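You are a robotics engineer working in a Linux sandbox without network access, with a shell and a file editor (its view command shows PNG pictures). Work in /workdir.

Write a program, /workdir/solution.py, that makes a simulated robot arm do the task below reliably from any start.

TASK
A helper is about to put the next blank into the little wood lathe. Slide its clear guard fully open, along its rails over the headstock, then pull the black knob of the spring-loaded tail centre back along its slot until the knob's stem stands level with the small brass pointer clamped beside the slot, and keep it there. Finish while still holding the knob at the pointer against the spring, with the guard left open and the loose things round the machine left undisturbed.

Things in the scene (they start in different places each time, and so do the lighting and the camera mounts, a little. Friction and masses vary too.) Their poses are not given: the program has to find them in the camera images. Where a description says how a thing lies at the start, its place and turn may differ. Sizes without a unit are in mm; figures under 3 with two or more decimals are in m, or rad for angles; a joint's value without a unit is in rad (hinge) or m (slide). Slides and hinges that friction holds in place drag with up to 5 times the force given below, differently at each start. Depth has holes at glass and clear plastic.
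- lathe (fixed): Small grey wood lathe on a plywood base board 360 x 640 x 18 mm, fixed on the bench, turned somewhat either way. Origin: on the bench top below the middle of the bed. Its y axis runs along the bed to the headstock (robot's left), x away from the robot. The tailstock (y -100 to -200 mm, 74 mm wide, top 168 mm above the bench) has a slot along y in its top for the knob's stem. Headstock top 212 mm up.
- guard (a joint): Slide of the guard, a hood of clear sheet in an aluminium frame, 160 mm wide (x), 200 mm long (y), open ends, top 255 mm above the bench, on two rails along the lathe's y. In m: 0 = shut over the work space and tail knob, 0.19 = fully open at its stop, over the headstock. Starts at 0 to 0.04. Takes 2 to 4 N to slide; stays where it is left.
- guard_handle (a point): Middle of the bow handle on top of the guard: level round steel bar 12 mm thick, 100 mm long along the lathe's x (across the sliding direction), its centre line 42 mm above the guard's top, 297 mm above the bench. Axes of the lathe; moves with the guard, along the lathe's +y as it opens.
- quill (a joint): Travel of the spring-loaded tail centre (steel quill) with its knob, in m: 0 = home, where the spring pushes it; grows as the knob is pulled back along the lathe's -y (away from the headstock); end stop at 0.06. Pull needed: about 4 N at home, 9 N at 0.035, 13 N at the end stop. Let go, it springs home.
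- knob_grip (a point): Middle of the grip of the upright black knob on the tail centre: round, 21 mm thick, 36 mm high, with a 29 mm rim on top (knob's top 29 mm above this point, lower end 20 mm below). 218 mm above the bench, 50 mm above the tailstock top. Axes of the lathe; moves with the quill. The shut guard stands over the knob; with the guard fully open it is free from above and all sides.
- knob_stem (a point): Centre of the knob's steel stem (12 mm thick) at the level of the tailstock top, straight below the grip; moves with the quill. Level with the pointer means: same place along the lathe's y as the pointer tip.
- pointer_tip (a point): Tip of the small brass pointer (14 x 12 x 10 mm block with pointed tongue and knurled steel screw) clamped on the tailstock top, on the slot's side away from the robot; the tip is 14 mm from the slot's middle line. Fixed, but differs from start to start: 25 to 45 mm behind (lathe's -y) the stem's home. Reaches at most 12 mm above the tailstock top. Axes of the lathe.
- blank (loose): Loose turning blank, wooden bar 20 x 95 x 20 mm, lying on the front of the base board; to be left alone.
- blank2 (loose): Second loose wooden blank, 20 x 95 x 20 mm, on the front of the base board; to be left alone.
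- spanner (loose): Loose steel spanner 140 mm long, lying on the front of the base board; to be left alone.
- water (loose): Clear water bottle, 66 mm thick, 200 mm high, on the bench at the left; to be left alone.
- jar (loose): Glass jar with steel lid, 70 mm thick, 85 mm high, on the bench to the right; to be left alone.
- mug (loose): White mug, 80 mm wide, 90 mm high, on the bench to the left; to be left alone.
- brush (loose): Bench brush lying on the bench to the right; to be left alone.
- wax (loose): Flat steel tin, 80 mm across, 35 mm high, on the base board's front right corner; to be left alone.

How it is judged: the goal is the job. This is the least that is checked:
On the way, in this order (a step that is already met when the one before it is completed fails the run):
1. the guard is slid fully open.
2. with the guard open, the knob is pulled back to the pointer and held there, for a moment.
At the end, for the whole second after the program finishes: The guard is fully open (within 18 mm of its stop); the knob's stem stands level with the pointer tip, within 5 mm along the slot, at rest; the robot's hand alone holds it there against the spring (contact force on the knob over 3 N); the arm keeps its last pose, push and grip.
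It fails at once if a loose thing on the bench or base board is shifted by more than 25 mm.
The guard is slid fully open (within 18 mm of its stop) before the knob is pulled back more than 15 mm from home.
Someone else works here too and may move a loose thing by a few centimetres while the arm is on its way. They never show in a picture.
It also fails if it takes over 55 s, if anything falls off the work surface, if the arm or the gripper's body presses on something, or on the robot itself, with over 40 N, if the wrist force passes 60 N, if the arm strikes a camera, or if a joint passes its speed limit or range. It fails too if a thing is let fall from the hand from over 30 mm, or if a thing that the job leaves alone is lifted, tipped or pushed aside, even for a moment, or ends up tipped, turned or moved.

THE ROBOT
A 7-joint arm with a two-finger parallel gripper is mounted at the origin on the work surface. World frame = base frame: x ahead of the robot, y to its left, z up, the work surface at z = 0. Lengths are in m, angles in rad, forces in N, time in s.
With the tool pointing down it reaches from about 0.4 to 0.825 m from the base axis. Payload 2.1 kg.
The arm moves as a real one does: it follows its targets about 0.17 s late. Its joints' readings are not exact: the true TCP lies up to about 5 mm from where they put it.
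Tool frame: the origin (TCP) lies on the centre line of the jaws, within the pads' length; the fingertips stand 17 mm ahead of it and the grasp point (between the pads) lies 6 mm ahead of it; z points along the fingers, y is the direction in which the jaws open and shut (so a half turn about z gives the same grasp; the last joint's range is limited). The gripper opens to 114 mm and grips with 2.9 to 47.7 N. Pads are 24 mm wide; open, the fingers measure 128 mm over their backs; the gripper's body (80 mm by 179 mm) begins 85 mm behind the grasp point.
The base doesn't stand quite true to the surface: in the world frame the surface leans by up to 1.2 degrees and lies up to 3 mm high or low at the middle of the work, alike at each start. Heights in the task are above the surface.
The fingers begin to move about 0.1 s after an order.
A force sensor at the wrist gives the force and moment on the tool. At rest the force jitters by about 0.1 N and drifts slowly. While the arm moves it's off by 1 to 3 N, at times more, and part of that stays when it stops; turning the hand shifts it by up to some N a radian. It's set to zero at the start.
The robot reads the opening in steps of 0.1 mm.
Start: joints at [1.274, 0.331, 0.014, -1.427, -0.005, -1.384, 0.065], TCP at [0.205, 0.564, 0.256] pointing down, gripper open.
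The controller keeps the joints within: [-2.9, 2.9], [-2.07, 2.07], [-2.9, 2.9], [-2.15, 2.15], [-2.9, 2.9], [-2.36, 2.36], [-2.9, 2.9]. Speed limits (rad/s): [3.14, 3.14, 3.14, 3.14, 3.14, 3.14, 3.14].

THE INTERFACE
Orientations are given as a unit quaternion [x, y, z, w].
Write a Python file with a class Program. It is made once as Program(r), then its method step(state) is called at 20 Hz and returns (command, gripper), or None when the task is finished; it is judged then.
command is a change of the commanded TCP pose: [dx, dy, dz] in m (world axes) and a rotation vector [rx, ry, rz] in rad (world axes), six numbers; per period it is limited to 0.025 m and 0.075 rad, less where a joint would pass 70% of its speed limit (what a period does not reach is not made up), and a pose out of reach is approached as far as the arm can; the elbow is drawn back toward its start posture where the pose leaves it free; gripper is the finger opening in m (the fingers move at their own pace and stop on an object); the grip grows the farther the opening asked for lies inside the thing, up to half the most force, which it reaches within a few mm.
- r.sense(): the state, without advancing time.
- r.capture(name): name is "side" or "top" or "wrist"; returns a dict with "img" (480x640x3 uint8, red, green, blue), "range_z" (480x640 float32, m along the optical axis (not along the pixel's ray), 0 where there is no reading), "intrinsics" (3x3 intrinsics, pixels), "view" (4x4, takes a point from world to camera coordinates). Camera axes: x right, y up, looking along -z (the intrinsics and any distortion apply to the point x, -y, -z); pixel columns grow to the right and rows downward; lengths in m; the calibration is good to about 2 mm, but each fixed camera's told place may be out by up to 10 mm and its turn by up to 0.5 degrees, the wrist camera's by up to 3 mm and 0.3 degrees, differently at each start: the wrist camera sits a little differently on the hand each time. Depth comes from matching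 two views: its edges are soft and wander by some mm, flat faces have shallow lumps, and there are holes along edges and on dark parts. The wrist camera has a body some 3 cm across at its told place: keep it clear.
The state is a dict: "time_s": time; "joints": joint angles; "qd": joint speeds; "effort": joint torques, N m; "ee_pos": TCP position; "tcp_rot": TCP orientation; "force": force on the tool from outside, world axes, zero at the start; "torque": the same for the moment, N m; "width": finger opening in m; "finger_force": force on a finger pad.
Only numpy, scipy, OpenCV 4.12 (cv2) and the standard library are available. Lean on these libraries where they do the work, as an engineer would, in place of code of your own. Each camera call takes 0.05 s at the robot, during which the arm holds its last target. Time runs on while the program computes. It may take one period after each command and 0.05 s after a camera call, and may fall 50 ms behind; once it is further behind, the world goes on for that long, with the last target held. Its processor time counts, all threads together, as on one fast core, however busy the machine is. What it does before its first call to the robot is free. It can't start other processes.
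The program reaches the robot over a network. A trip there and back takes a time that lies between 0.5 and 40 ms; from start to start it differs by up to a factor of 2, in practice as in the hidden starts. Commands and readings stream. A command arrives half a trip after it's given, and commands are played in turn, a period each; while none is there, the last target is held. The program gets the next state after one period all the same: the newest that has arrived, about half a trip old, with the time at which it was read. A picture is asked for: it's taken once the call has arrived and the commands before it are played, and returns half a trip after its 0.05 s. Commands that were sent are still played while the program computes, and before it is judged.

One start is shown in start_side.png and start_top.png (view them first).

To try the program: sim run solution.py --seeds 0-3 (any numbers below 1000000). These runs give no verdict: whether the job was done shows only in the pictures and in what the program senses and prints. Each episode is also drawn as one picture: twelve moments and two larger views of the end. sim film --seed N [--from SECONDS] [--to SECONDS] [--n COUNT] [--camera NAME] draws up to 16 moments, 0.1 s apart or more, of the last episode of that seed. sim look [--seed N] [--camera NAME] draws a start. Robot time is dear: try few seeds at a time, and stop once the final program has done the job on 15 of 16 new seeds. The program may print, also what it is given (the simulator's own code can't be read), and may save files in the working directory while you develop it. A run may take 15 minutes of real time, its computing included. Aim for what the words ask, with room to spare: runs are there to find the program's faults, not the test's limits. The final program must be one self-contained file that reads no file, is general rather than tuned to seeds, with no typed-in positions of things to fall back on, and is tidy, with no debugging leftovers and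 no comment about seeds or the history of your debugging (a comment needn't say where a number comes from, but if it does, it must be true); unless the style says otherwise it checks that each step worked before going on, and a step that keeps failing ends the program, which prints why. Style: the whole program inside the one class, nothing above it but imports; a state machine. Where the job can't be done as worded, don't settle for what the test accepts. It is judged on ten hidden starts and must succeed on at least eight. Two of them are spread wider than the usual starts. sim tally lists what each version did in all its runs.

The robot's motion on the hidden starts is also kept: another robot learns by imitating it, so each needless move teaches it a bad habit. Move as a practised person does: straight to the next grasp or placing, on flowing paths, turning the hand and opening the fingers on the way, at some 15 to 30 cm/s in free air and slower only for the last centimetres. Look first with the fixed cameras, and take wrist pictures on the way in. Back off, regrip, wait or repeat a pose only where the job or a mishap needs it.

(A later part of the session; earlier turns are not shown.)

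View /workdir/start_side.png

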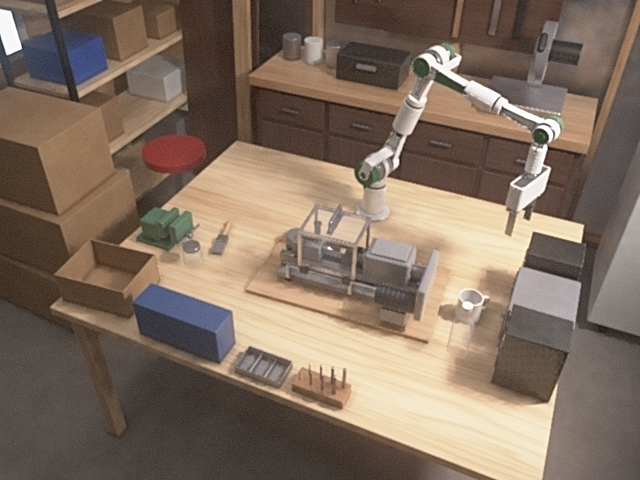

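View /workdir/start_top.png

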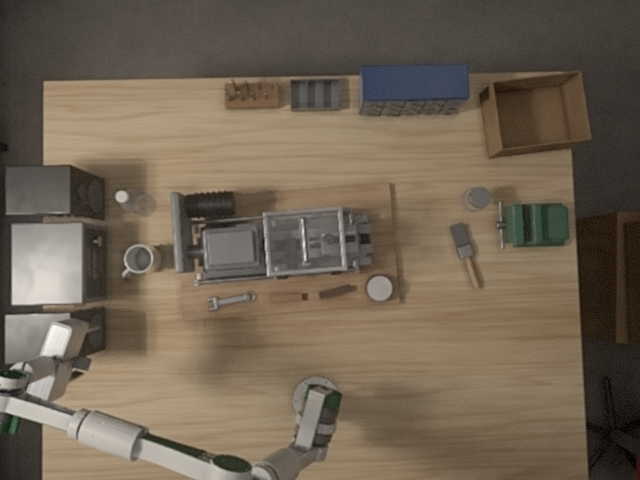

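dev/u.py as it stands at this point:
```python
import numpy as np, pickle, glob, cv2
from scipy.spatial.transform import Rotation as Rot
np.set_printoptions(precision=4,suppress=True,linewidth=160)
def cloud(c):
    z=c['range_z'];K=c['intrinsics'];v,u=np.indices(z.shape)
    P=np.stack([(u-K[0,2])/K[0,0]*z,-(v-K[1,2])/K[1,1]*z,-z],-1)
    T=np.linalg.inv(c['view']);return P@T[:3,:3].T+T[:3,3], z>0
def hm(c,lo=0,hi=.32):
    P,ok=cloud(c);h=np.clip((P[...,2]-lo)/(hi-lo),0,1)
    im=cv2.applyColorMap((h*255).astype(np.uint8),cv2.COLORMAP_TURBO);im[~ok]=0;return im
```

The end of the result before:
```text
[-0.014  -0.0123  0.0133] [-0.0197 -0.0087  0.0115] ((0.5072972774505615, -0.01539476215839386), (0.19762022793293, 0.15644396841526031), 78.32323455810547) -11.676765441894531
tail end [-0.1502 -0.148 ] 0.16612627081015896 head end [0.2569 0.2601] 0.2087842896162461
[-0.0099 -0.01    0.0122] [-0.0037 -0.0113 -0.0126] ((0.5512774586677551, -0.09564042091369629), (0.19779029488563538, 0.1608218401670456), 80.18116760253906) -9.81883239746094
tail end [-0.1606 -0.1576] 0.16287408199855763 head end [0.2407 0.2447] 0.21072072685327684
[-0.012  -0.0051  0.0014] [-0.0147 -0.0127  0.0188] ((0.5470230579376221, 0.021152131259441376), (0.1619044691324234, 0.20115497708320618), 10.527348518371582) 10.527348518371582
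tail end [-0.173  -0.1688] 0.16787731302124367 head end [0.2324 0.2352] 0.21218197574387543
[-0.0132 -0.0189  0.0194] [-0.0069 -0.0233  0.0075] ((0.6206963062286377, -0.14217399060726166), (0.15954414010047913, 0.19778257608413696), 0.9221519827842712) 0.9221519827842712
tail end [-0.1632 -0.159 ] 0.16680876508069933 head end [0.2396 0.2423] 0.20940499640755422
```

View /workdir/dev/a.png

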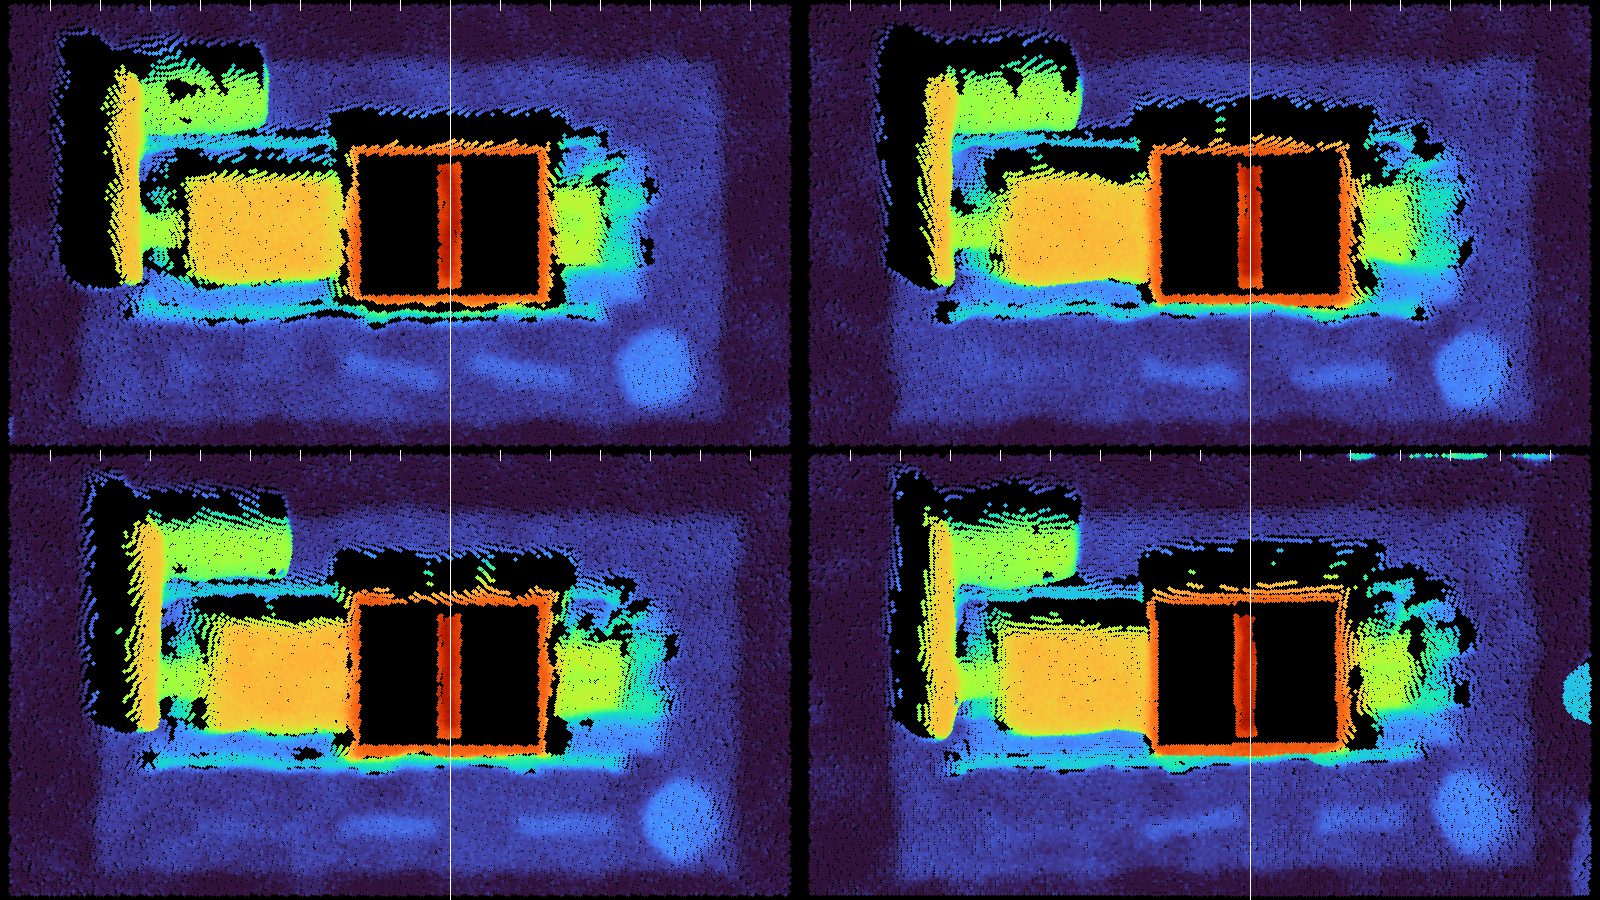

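```bash
cd /workdir; cat > dev/proto.py <<'E'
import numpy as np, pickle, cv2, os, time
from scipy import ndimage as ni
from scipy.spatial.transform import Rotation as Rot
from scipy.interpolate import BPoly
def cloud(c):
    z=c['range_z'];K=c['intrinsics'];v,u=np.indices(z.shape)
    P=np.stack([(u-K[0,2])/K[0,0]*z,-(v-K[1,2])/K[1,1]*z,-z],-1)
    T=np.linalg.inv(c['view']);return P@T[:3,:3].T+T[:3,3], z>0
def plane(P):
    A=np.c_[P[:,:2],np.ones(len(P))];c=np.zeros(3)
    for t in(.03,.012,.007,.005,.005):
        m=abs(P[:,2]-A@c)<t;c=np.linalg.lstsq(A[m],P[m,2],rcond=None)[0]
    return c
class Program:
    def __init__(s,r):
        s.r=r;s.g=s.run();s.log=[];s.pics={};s.w=.114
    def step(s,st):
        s.st=st
        if not s.log: s.p=st['ee_pos'].copy();s.R=Rot.from_quat(st['tcp_rot'])
        s.log.append(dict(st,cmd=s.p.copy()))
        try: p,R=next(s.g)
        except StopIteration:
            pickle.dump((s.log,s.pics,s.info),open('/workdir/dev/run_%d.pkl'%round(s.info['c'][0]*1000),'wb'));return None
        d=np.r_[p-s.p,(R*s.R.inv()).as_rotvec()];s.p=p;s.R=R
        return d,s.w
    def cap(s,n):
        s.pics[n]=dict(s.r.capture('wrist'),st=s.st,st2=s.r.sense());return s.pics[n]
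    def go(s,pts,R,v=.28,caps={},stop=None):
        B=BPoly(np.array([s.p]+pts)[:,None,:],[0,1])(np.linspace(0,1,200));S=np.r_[0,np.cumsum(np.linalg.norm(np.diff(B,axis=0),axis=1))]
        R0=s.R;rv=(R*R0.inv()).as_rotvec();x=0;sp=0;caps=dict(caps)
        while x<S[-1]:
            sp=min(v,sp+.03,np.sqrt(2*.4*(S[-1]-x))+.005);x+=sp*.05
            for k in list(caps):
                if S[-1]-x<caps[k]: s.cap(k);del caps[k]
            if stop and stop(): return
            f=min(1,x/(.75*S[-1]));f=f*f*(3-2*f)
            yield np.array([np.interp(x,S,B[:,i]) for i in range(3)]),Rot.from_rotvec(rv*f)*R0
    def wait(s,n):
        for _ in range(n): yield s.p,s.R
    def run(s):
        c=s.r.capture('top');s.pics['top']=c;P,ok=cloud(c)
        pl=plane(P[ok][::7]);h=P[...,2]-P[...,:2]@pl[:2]-pl[2]
        m=ok&(h>.238)&(h<.32)
        lab,n=ni.label(ni.binary_dilation(m,iterations=2))
        for i in range(1,n+1):
            q=P[m&(lab==i)]
            if len(q)<100: continue
            r=cv2.minAreaRect(q[:,:2].astype(np.float32))
            if .14<min(r[1])<.19: break
        a=np.radians((r[2]+45)%90-45);ex=np.array([np.cos(a),np.sin(a),0]);ey=np.array([-ex[1],ex[0],0]);up=np.array([0,0,1.])
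        H=np.r_[r[0],.297+np.dot(r[0],pl[:2])+pl[2]]
        L=(P-H)@np.c_[ex,ey];t=ok&(abs(L[...,0])<.03)&(L[...,1]<-.1)&(L[...,1]>-.25)&(abs(h-.168)<.015)
        gy=-.2-L[t][:,1].min()
        s.info=dict(c=H,a=a,pl=pl,gy=gy);print(s.info)
        R=Rot.from_matrix(np.c_[ex,-ey,-up]);s.w=.07
        A=H+up*.07
        yield from s.go([s.p+[.15,-.1,.12],A+up*.08+ey*.08,A],R,caps={'a200':.2,'a120':.12,'a60':.06})
        yield from s.wait(10);c=s.cap('a0');print(s.st['ee_pos']-s.p)
        P,ok=cloud(c);L=(P-H)@np.c_[ex,ey,up]
        m=ok&(abs(L[...,0])<.09)&(abs(L[...,1])<.04)&(abs(L[...,2])<.02)
        q=L[m];top=np.percentile(q[:,2],80);q=q[q[:,2]>top-.006]
        d=np.array([np.percentile(q[:,0],[1,99]).mean(),np.median(q[:,1]),top-.006]);print('handle corr',d)
        H=H+np.c_[ex,ey,up]@d;s.info['H']=H
        yield from s.go([H+up*.006],R,v=.15)
        yield from s.wait(4);s.w=.008
        yield from s.wait(20);s.cap('grip');f0=s.st['force']
        eyy=ey+up*(pl[:2]@ey[:2])
        yield from s.go([s.p+eyy*.13],R,v=.15)
        hist=[]
        def stop():
            hist.append(-s.st['force']@ey)
            return len(hist)>10 and hist[-1]>np.median(hist[6:])+10
        yield from s.go([s.p+eyy*.08],R,v=.04,stop=stop)
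        yield from s.wait(3);s.cap('open')
        print('slid',(s.st['ee_pos']-H)@ey, 'end y',gy+(s.st['ee_pos']-H)@ey)
        yield from s.go([s.p-eyy*.004],R,v=.05)
        s.w=.06
        yield from s.wait(12)
        K=H+eyy*(-.115-gy)+up*(.218-.297);s.info['K']=K
        A=K+up*.07
        yield from s.go([s.p+up*.1,A+up*.12,A],R,caps={'k150':.15,'k100':.1,'k50':.05})
        yield from s.wait(10);s.cap('k0')
        yield from s.wait(1)
E
sim run dev/proto.py --seeds 0-3; ls pics dev
```

```text
seed 0: ran (13.02 s)
  peaks (forces smoothed over 0.04 s; joint_speed as a share of its limit): {'wrist_N': 22.29, 'joint_speed': 0.2}
  printed:
    {'c': array([ 0.50729728, -0.01539476,  0.30340238]), 'a': np.float64(-0.20379800294415018), 'pl': array([-0.01402679, -0.01233374,  0.01332826]), 'gy': np.float64(-0.04983483165932423)}
    [0.00465472 0.00084731 0.00410951]
    handle corr [-0.0028106   0.00221561 -0.00912913]
    slid 0.1767033828621872 end y 0.12686855120286297
seed 1: ran (12.72 s)
  peaks (forces smoothed over 0.04 s; joint_speed as a share of its limit): {'wrist_N': 22.85, 'joint_speed': 0.18}
  printed:
    {'c': array([0.54702306, 0.02115213, 0.29176309]), 'a': np.float64(0.18373689315053088), 'pl': array([-0.01201701, -0.00506673,  0.00144384]), 'gy': np.float64(-0.026999761951286227)}
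    [0.00479578 0.00097729 0.00323506]
    handle corr [ 0.00388159 -0.00766194  0.00171399]
    slid 0.15323480456052202 end y 0.1262350426092358
seed 2: ran (13.52 s)
  peaks (forces smoothed over 0.04 s; joint_speed as a share of its limit): {'wrist_N': 21.31, 'joint_speed': 0.18}
  printed:
    {'c': array([ 0.55127746, -0.09564042,  0.30463492]), 'a': np.float64(-0.1713709540371819), 'pl': array([-0.00993208, -0.01001279,  0.01215262]), 'gy': np.float64(-0.03944262771247892)}
    [0.004592   0.00082628 0.00357041]
    handle corr [-0.00495938 -0.00119534 -0.01016727]
    slid 0.16546256506127777 end y 0.12601993734879885
seed 3: ran (13.62 s)
  peaks (forces smoothed over 0.04 s; joint_speed as a share of its limit): {'wrist_N': 18.63, 'joint_speed': 0.22}
  printed:
    {'c': array([ 0.62069631, -0.14217399,  0.31089787]), 'a': np.float64(0.0160945883033796), 'pl': array([-0.0132293 , -0.01889901,  0.0194223 ]), 'gy': np.float64(-0.03677247915280579)}
    [0.00477735 0.00093762 0.00276223]
    handle corr [ 0.004318    0.01293899 -0.01692161]
    slid 0.16334723064203702 end y 0.12657475148923122
seed 0 drawn, picture: /workdir/pics/film_8_0.png
seed 1 drawn, picture: /workdir/pics/film_8_1.png
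seed 2 drawn, picture: /workdir/pics/film_8_2.png
seed 3 drawn, picture: /workdir/pics/film_8_3.png
4 run
dev:
a.png
b.png
c.png
cap.py
cap_861_21089310.pkl
cap_863_21089352.pkl
cap_865_21089354.pkl
cap_866_21089324.pkl
g.py
proto.py
run_507.pkl
run_547.pkl
run_551.pkl
run_621.pkl
u.py
v.py

pics:
film_8_0.png
film_8_1.png
film_8_2.png
film_8_3.png
```

View /workdir/pics/film_8_0.png

```bash
cd /workdir/dev; cat > w.py <<'E'
from u import *
log,pics,info=pickle.load(open('run_507.pkl','rb'))
def sheet(ns,f):
    cv2.imwrite(f,np.hstack([np.vstack([pics[n]['img'][...,::-1],hm(pics[n],.12,.33)]) for n in ns]))
sheet(['a200','a120','a0'],'a.png');sheet(['k150','k100','k0'],'b.png')
a=info['a'];R=np.array([[np.cos(a),-np.sin(a),0],[np.sin(a),np.cos(a),0],[0,0,1]])
for l in log[::2]: print('%.2f'%l['time_s'],(l['cmd']-info['H'])@R,(l['ee_pos']-info['H'])@R,(l['force']@R).round(1),round(l['width'],4),round(l['finger_force'],1))
E
python3 w.py
```

View /workdir/dev/a.png

View /workdir/dev/b.png

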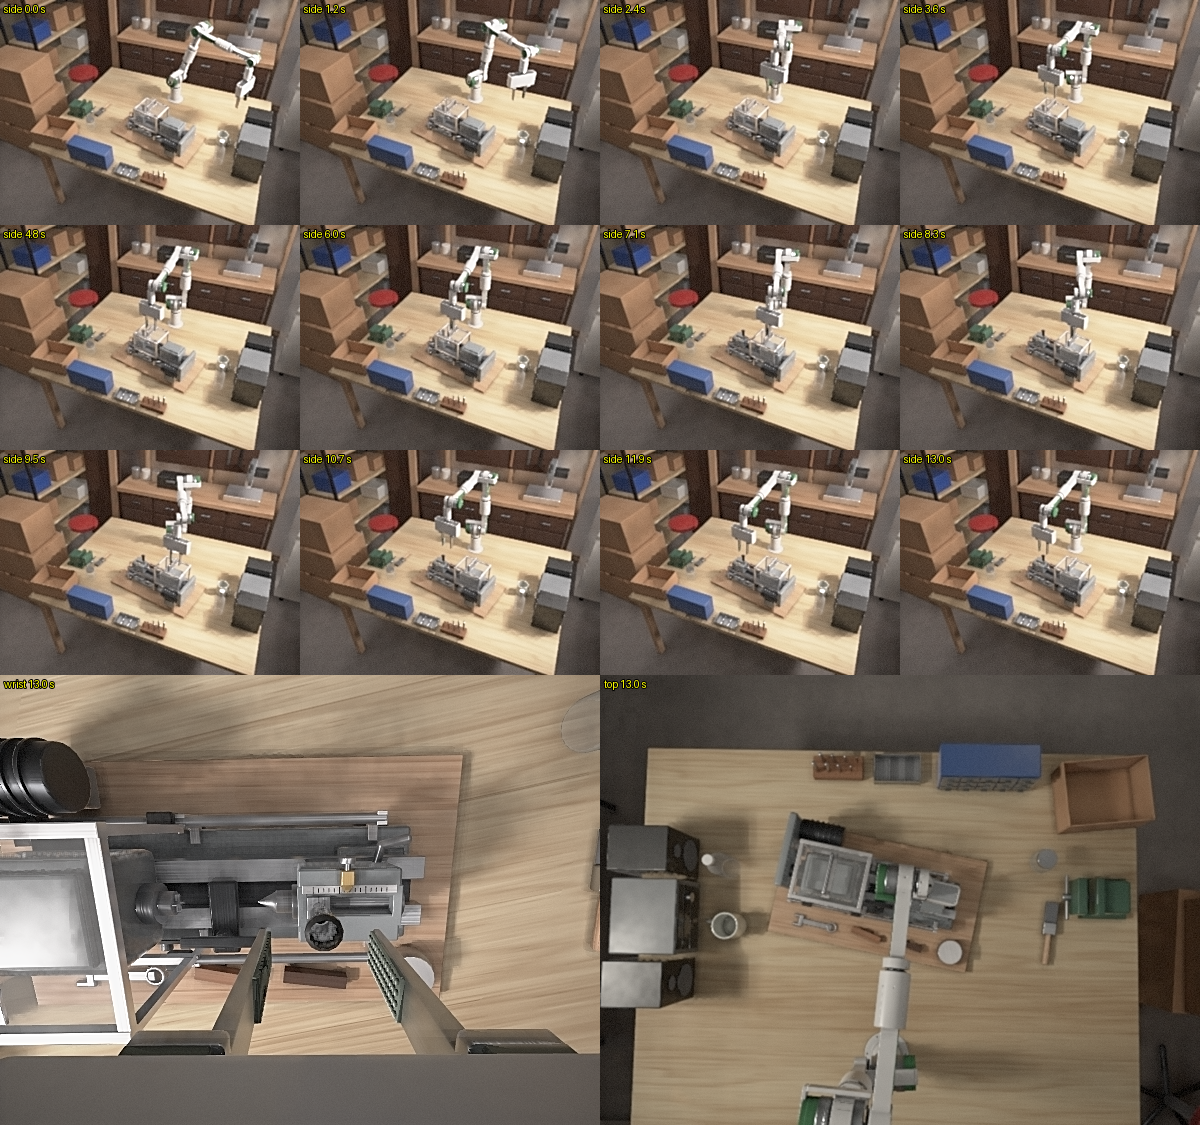

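```text
0.00 [-0.4153  0.5028 -0.0433] [-0.4153  0.5028 -0.0433] [0. 0. 0.] 0.1135 0.0
0.15 [-0.4119  0.5013 -0.0409] [-0.4154  0.5028 -0.0433] [-0.2  0.1 -0. ] 0.1135 0.0
0.25 [-0.4038  0.4977 -0.0352] [-0.4137  0.5024 -0.043 ] [-0.5  0.1 -0.7] 0.1052 0.0
0.35 [-0.3912  0.4913 -0.0267] [-0.4067  0.5004 -0.0377] [-0.7  1.1  0.2] 0.0923 0.0
0.45 [-0.3742  0.4815 -0.0156] [-0.3947  0.4956 -0.0289] [-0.2  0.3  0.3] 0.0789 0.0
0.55 [-0.3538  0.4681 -0.003 ] [-0.3792  0.4877 -0.018 ] [-0.6  0.7 -1.2] 0.0712 0.0
0.65 [-0.3334  0.453   0.0089] [-0.3601  0.4764 -0.0057] [-0.7  1.1  0. ] 0.0701 0.0
0.75 [-0.3135  0.4369  0.02  ] [-0.3397  0.4626  0.0067] [-1.2 -0.9  0.5] 0.07 0.0
0.85 [-0.2938  0.4198  0.0304] [-0.3196  0.4473  0.0183] [ 0.6 -0.7  0.1] 0.07 0.0
0.95 [-0.2746  0.4019  0.0401] [-0.2998  0.4308  0.0291] [-0.2 -0.7 -0.7] 0.07 0.0
1.05 [-0.2557  0.3834  0.0491] [-0.2804  0.4134  0.0393] [0.3 0.2 0.1] 0.07 0.0
1.15 [-0.2371  0.3643  0.0576] [-0.2613  0.3952  0.0488] [ 0.9  0.1 -0.1] 0.07 0.0
1.25 [-0.2188  0.3446  0.0655] [-0.2426  0.3763  0.0576] [ 0.3 -0.1  0.1] 0.07 0.0
1.35 [-0.2008  0.3244  0.0728] [-0.2243  0.3566  0.0659] [ 0.   0.6 -1.4] 0.07 0.0
1.45 [-0.1831  0.3038  0.0795] [-0.2065  0.3362  0.0735] [ 0.9 -1.3 -0.2] 0.07 0.0
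1.55 [-0.1657  0.2827  0.0857] [-0.1891  0.3153  0.0806] [0.6 0.3 0.1] 0.07 0.0
1.65 [-0.1486  0.2613  0.0913] [-0.1719  0.2941  0.0872] [1.1 0.3 0.6] 0.07 0.0
1.75 [-0.1318  0.2395  0.0964] [-0.1547  0.273   0.0931] [ 0.6  0.1 -0.4] 0.07 0.0
1.85 [-0.1153  0.2173  0.1008] [-0.1379  0.2515  0.0985] [ 1.7 -0.8 -0.5] 0.07 0.0
1.95 [-0.0991  0.1947  0.1045] [-0.1214  0.2296  0.1033] [ 2.2 -0.5 -0.6] 0.07 0.0
2.05 [-0.0833  0.1718  0.1075] [-0.1053  0.2072  0.1076] [ 2.2 -0.4  0.1] 0.07 0.0
2.20 [-0.068   0.1485  0.1097] [-0.0832  0.1739  0.1135] [ 0.4 -1.6  0.1] 0.07 0.0
2.30 [-0.0531  0.1248  0.1108] [-0.0723  0.1574  0.1158] [0.7 0.2 0.4] 0.07 0.0
2.45 [-0.0389  0.1007  0.1106] [-0.0521  0.1255  0.1175] [ 1.2 -0.8 -0.5] 0.07 0.0
2.55 [-0.0255  0.0762  0.1088] [-0.0416  0.1059  0.1181] [ 0.8 -1.6 -0. ] 0.07 0.0
2.65 [-0.014   0.0528  0.1051] [-0.0314  0.0897  0.1167] [ 0.9  0.1 -0. ] 0.07 0.0
2.81 [-0.0057  0.033   0.0996] [-0.0134  0.0535  0.1134] [ 1.6 -1.8 -0.1] 0.07 0.0
2.91 [-0.0005  0.0174  0.093 ] [-0.0076  0.0408  0.1108] [ 1.4 -0.5 -0.3] 0.07 0.0
3.01 [0.0021 0.0062 0.0862] [0.001  0.0266 0.1064] [ 0.4 -1.7  0.3] 0.07 0.0
3.11 [ 0.0028 -0.0005  0.0808] [0.0038 0.0095 0.1   ] [ 1.9 -1.  -0. ] 0.07 0.0
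3.21 [ 0.0028 -0.0022  0.0791] [0.0055 0.0019 0.0924] [ 1.2 -2.  -0.3] 0.07 0.0
3.31 [ 0.0028 -0.0022  0.0791] [0.0063 0.0011 0.0869] [ 1.4 -1.2 -0.4] 0.07 0.0
3.41 [ 0.0028 -0.0022  0.0791] [ 0.0069 -0.0003  0.0841] [ 0.7 -1.3 -0.1] 0.07 0.0
3.51 [ 0.0028 -0.0022  0.0791] [ 0.0072 -0.0002  0.0831] [ 0.9 -0.8 -0.2] 0.07 0.0
3.61 [ 0.0028 -0.0022  0.0791] [ 0.0072 -0.0004  0.0831] [ 0.7 -0.8 -0.3] 0.07 0.0
3.76 [ 0.0028 -0.0022  0.0776] [ 0.0072 -0.0006  0.0835] [ 0.9 -0.9 -0.1] 0.07 0.0
3.86 [ 0.0025 -0.0019  0.0701] [ 0.0072 -0.0007  0.0825] [ 1.  -1.1  0.3] 0.07 0.0
3.96 [ 0.0019 -0.0015  0.0567] [ 0.0071 -0.0007  0.0776] [ 0.9 -0.8  0.3] 0.07 0.0
4.06 [ 0.0014 -0.0011  0.0417] [ 0.0067 -0.0004  0.0675] [ 1.2 -1.1  0.8] 0.07 0.0
4.16 [ 0.0008 -0.0006  0.0267] [0.0061 0.     0.0541] [ 1.4 -2.  -0.2] 0.07 0.0
4.26 [ 0.0003 -0.0003  0.0145] [0.0055 0.0005 0.0398] [ 1.5 -1.5  0.3] 0.07 0.0
4.36 [ 0.    -0.     0.007] [0.0049 0.0009 0.0267] [ 1.  -1.1 -0.8] 0.07 0.0
4.46 [0.    0.    0.006] [0.0044 0.0011 0.0173] [ 1.5 -0.7 -0.6] 0.07 0.0
4.56 [0.    0.    0.006] [0.0043 0.0012 0.0128] [ 1.2 -0.6 -0.4] 0.07 0.0
4.66 [0.    0.    0.006] [0.0044 0.0012 0.0114] [ 1.  -1.2 -0.1] 0.07 0.0
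4.76 [0.    0.    0.006] [0.0044 0.0012 0.011 ] [ 1.  -1.1 -0.1] 0.0671 0.0
4.86 [0.    0.    0.006] [0.0044 0.0012 0.0108] [ 1.  -1.1 -0.1] 0.0553 0.0
4.96 [0.    0.    0.006] [0.0044 0.0012 0.0107] [ 1.  -1.  -0.1] 0.0421 0.0
5.06 [0.    0.    0.006] [0.0044 0.0012 0.0107] [ 1.  -1.  -0.2] 0.0286 0.0
5.16 [0.    0.    0.006] [0.0044 0.0005 0.0107] [-0.  -3.3 -0.7] 0.0151 0.0
5.26 [0.    0.    0.006] [ 0.0044 -0.0009  0.0107] [ 1.  -2.2 -0.1] 0.0117 23.8
5.36 [0.    0.    0.006] [ 0.0044 -0.0008  0.0107] [ 0.2 -2.3  0.1] 0.0117 23.8
5.46 [0.    0.    0.006] [ 0.0044 -0.0008  0.0107] [ 0.3 -2.5  0. ] 0.0117 23.8
5.56 [0.    0.    0.006] [ 0.0044 -0.0009  0.0107] [ 0.5 -2.5  0.1] 0.0117 23.9
5.71 [-0.      0.0015  0.006 ] [ 0.0044 -0.0009  0.0107] [ 0.5 -2.7 -0. ] 0.0117 23.9
5.81 [0.     0.009  0.0059] [ 0.0044 -0.0008  0.0107] [ 0.4 -4.3 -0.3] 0.0117 23.9
5.91 [0.     0.0225 0.0057] [0.0044 0.0025 0.0106] [ 0.7 -5.8  1. ] 0.0117 23.9
6.01 [-0.      0.0375  0.0054] [0.0042 0.0119 0.0105] [ 2.2 -5.6  0.5] 0.0117 24.0
6.11 [0.     0.0525 0.0052] [0.004  0.0261 0.0103] [ 1.6 -5.7  0.6] 0.0117 23.9
6.21 [0.     0.0675 0.005 ] [0.0038 0.0421 0.01  ] [ 0.5 -6.3  0.9] 0.0117 23.9
6.31 [0.     0.0825 0.0048] [0.0036 0.0583 0.0098] [-0.5 -6.3  1.1] 0.0117 23.9
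6.41 [0.     0.0975 0.0045] [0.0034 0.0743 0.0095] [-1.  -5.7  1.5] 0.0117 23.9
6.51 [0.     0.1123 0.0043] [0.0032 0.0899 0.0092] [-2.4 -6.1  1.7] 0.0117 23.9
6.61 [-0.      0.1236  0.0042] [0.003  0.1051 0.009 ] [-1.7 -5.5  2. ] 0.0117 23.9
6.71 [0.     0.1299 0.0041] [0.0028 0.1185 0.0088] [-0.9 -4.5  2.8] 0.0117 23.8
6.81 [0.     0.1315 0.004 ] [0.0027 0.1278 0.0086] [-2.1 -4.4  2.4] 0.0117 23.8
6.91 [0.     0.1355 0.004 ] [0.0026 0.1319 0.0086] [-3.4 -4.3  3.2] 0.0117 23.8
7.01 [-0.      0.1395  0.0039] [0.0026 0.1352 0.0085] [-3.5 -5.   2.9] 0.0117 23.8
7.11 [0.     0.1435 0.0039] [0.0025 0.1392 0.0084] [-3.8 -4.4  3.1] 0.0117 23.8
7.21 [0.     0.1475 0.0038] [0.0025 0.1432 0.0084] [-3.6 -4.5  2.9] 0.0117 23.8
7.31 [0.     0.1515 0.0037] [0.0024 0.1472 0.0083] [-3.4 -4.8  2.8] 0.0117 23.8
7.41 [0.     0.1555 0.0037] [0.0024 0.1513 0.0082] [-3.8 -4.6  3. ] 0.0117 23.8
7.51 [-0.      0.1595  0.0036] [0.0023 0.1553 0.0082] [-3.7 -4.4  2.9] 0.0117 23.8
7.61 [0.     0.1635 0.0036] [0.0022 0.1594 0.0081] [-3.6 -4.6  2.7] 0.0117 23.8
7.71 [0.     0.1675 0.0035] [0.0022 0.1634 0.008 ] [-3.8 -4.4  2.8] 0.0117 23.8
7.81 [0.     0.1715 0.0034] [0.0021 0.1675 0.008 ] [-3.5 -4.5  2.8] 0.0117 23.8
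7.91 [0.     0.1755 0.0034] [0.0021 0.1716 0.0079] [-3.7 -4.2  3.2] 0.0117 23.8
8.01 [0.     0.1795 0.0033] [0.002  0.1758 0.0079] [-3.7 -4.9  2.9] 0.0117 23.8
8.11 [0.     0.1835 0.0033] [0.002  0.1763 0.0078] [-4.7 -8.1  3.8] 0.0117 23.9
8.21 [0.     0.1875 0.0032] [0.0021 0.1764 0.0078] [ -6.4 -11.3   4.8] 0.0117 23.9
8.31 [0.     0.1915 0.0031] [0.0021 0.1765 0.0077] [ -7.6 -14.5   5.3] 0.0117 23.9
8.41 [0.     0.1935 0.0031] [0.0022 0.1766 0.0076] [ -8.7 -17.3   5.7] 0.0118 23.9
8.51 [0.     0.1935 0.0031] [0.0022 0.1767 0.0076] [ -9.6 -18.4   7.2] 0.0118 23.9
8.66 [0.     0.1895 0.0032] [0.0022 0.1767 0.0076] [-10.  -19.1   6.9] 0.0118 23.9
8.76 [0.     0.1895 0.0032] [0.0022 0.1767 0.0076] [ -9.9 -18.9   7. ] 0.0118 23.9
8.86 [0.     0.1895 0.0032] [0.0024 0.178  0.0074] [ -8.1 -15.2   5.6] 0.0149 7.1
8.96 [0.     0.1895 0.0032] [0.0032 0.1836 0.007 ] [-4.8 -9.3  3.4] 0.0265 3.8
9.06 [0.     0.1895 0.0032] [0.0042 0.1899 0.0067] [-0.9 -3.7  0.9] 0.0397 1.1
9.16 [0.     0.1895 0.0032] [0.0036 0.1956 0.007 ] [ 1.9 -1.5  0.2] 0.0532 0.0
9.26 [0.     0.1895 0.0032] [0.0019 0.1997 0.0071] [ 2.  -2.1  0. ] 0.0591 0.4
9.36 [-0.      0.1895  0.0047] [0.0015 0.1987 0.0072] [ 1.2 -0.6 -0.1] 0.0599 0.0
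9.46 [-0.      0.1888  0.0121] [0.0019 0.1973 0.0081] [ 1.1 -1.2 -0.2] 0.06 0.0
9.56 [0.     0.185  0.0251] [0.0021 0.1961 0.0122] [ 1.3 -0.8 -0.7] 0.06 0.0
9.66 [0.     0.1745 0.0414] [0.0019 0.1936 0.0219] [ 1.7 -1.3 -0.1] 0.06 0.0
9.76 [0.     0.1548 0.0575] [0.0039 0.1854 0.0365] [ 1.5 -0.6 -0.1] 0.06 0.0
9.86 [0.     0.1295 0.0694] [0.005  0.1683 0.0525] [ 0.5 -0.9  0. ] 0.06 0.0
9.96 [-0.      0.1025  0.0765] [0.0058 0.1455 0.0664] [ 0.3 -0.9 -0.5] 0.06 0.0
10.06 [0.     0.0747 0.0798] [0.006  0.1198 0.0772] [ 1.2  0.2 -0.1] 0.06 0.0
10.16 [0.     0.0467 0.0795] [0.006  0.0924 0.0846] [ 0.6 -0.  -0.7] 0.06 0.0
10.31 [0.     0.019  0.0754] [0.0069 0.0517 0.0872] [ 1.3 -2.   0.1] 0.06 0.0
10.41 [ 0.     -0.0077  0.0672] [0.0061 0.0311 0.0851] [ 0.3 -0.8  0.5] 0.06 0.0
10.56 [-0.     -0.0318  0.0542] [0.0058 0.0004 0.0773] [ 1.7 -1.   0.4] 0.06 0.0
10.71 [-0.     -0.0491  0.0381] [ 0.0056 -0.029   0.0632] [ 1.3 -1.8  0.5] 0.06 0.0
10.81 [ 0.     -0.0592  0.0217] [ 0.0056 -0.0444  0.0521] [ 0.8 -2.4  0.4] 0.06 0.0
10.91 [ 0.     -0.0637  0.0074] [ 0.005  -0.054   0.0376] [ 1.9 -1.5 -0.2] 0.06 0.0
11.01 [ 0.    -0.065 -0.003] [ 0.0046 -0.0602  0.0242] [ 1.1 -1.4 -0. ] 0.06 0.0
11.11 [ 0.     -0.0652 -0.008 ] [ 0.0045 -0.0634  0.0119] [ 1.2 -1.8 -0.6] 0.06 0.0
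11.21 [ 0.     -0.0652 -0.008 ] [ 0.0043 -0.0635  0.0031] [ 0.7 -0.8 -0.7] 0.06 0.0
11.31 [ 0.     -0.0652 -0.008 ] [ 0.0043 -0.0629 -0.0007] [ 1.  -1.3 -0.2] 0.06 0.0
11.41 [ 0.     -0.0652 -0.008 ] [ 0.0044 -0.0637 -0.0022] [ 1.3 -1.4 -0.4] 0.06 0.0
11.51 [ 0.     -0.0652 -0.008 ] [ 0.0044 -0.0637 -0.0029] [ 1.1 -0.9 -0.4] 0.06 0.0
11.61 [ 0.     -0.0652 -0.008 ] [ 0.0044 -0.0638 -0.0033] [ 1. -1. -0.] 0.06 0.0
```

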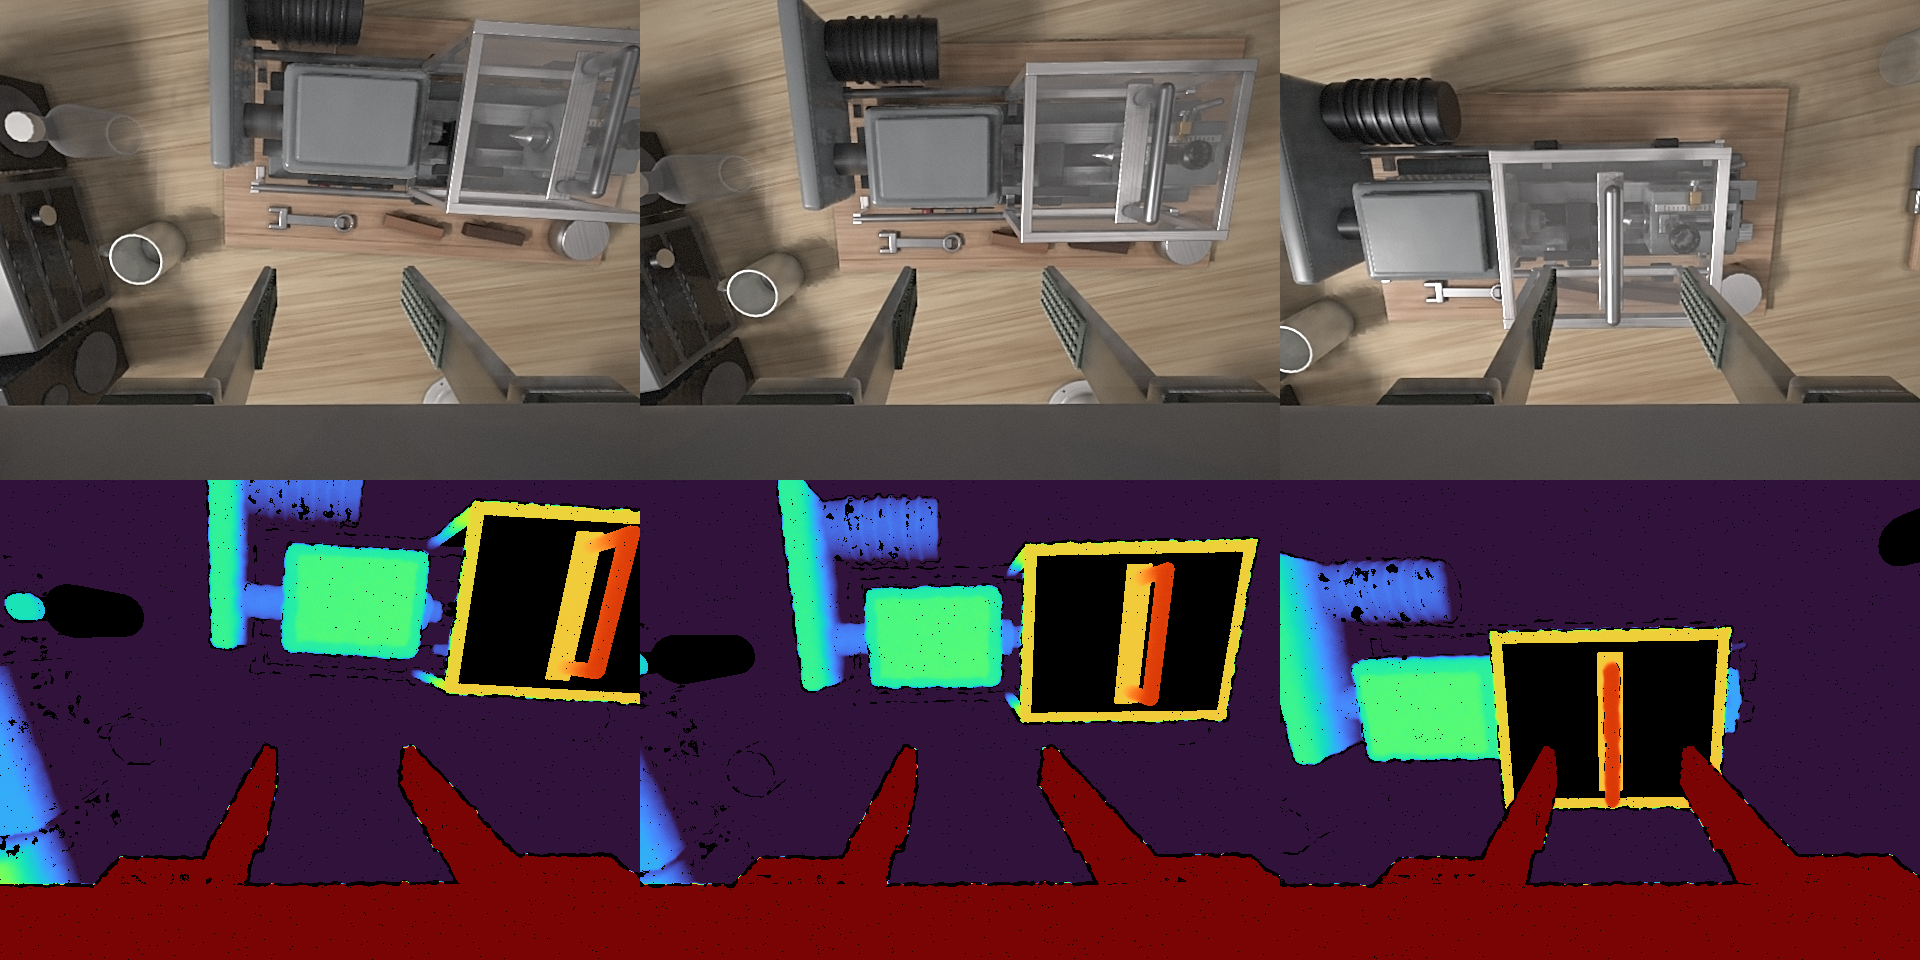

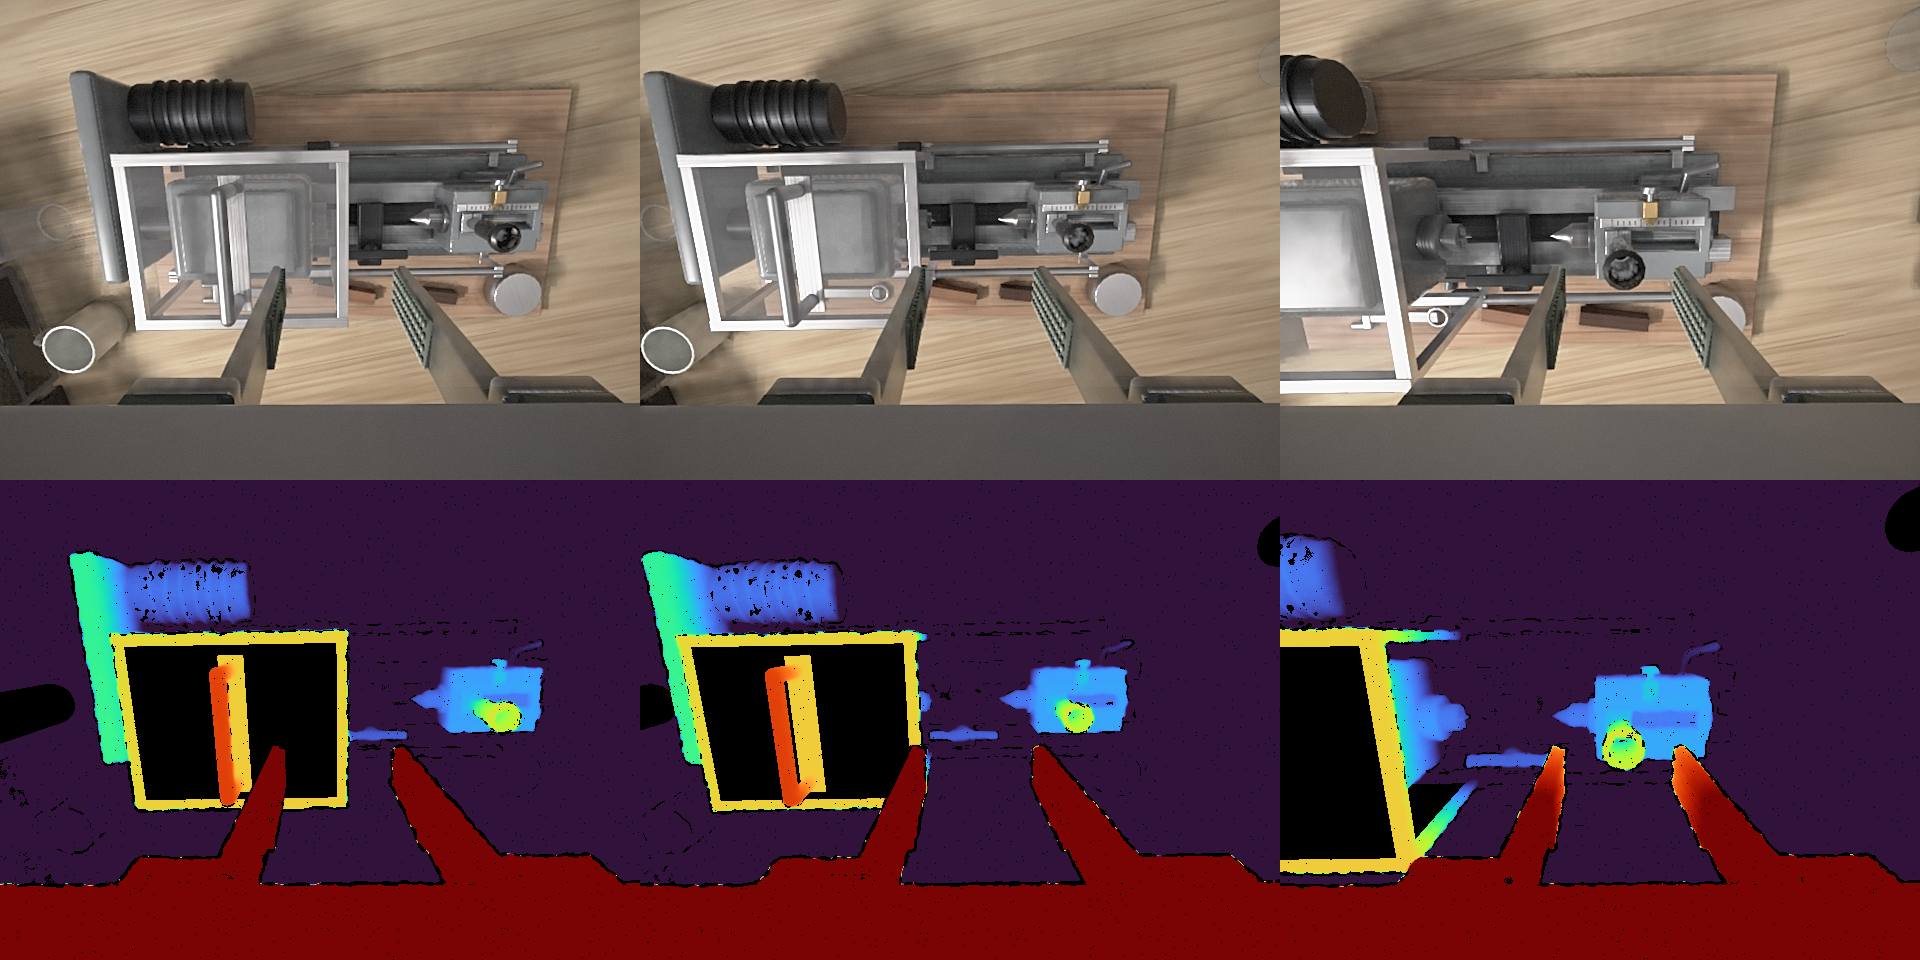

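```bash
cd /workdir/dev; cat > w2.py <<'E'
from u import *
rows=[]
for f in sorted(glob.glob('run_*.pkl')):
    log,pics,info=pickle.load(open(f,'rb'));c=pics['k0']
    z=lambda im:cv2.resize(im[165:305,295:455],None,fx=3,fy=3,interpolation=cv2.INTER_CUBIC)
    hsv=cv2.cvtColor(c['img'],cv2.COLOR_RGB2HSV)
    rows.append(np.vstack([z(c['img'][...,::-1]),z(hm(c,.15,.26)),z(cv2.applyColorMap(hsv[...,1],cv2.COLORMAP_TURBO))]))
cv2.imwrite('a.png',np.hstack(rows))
E
python3 w2.py
```

View /workdir/dev/a.png

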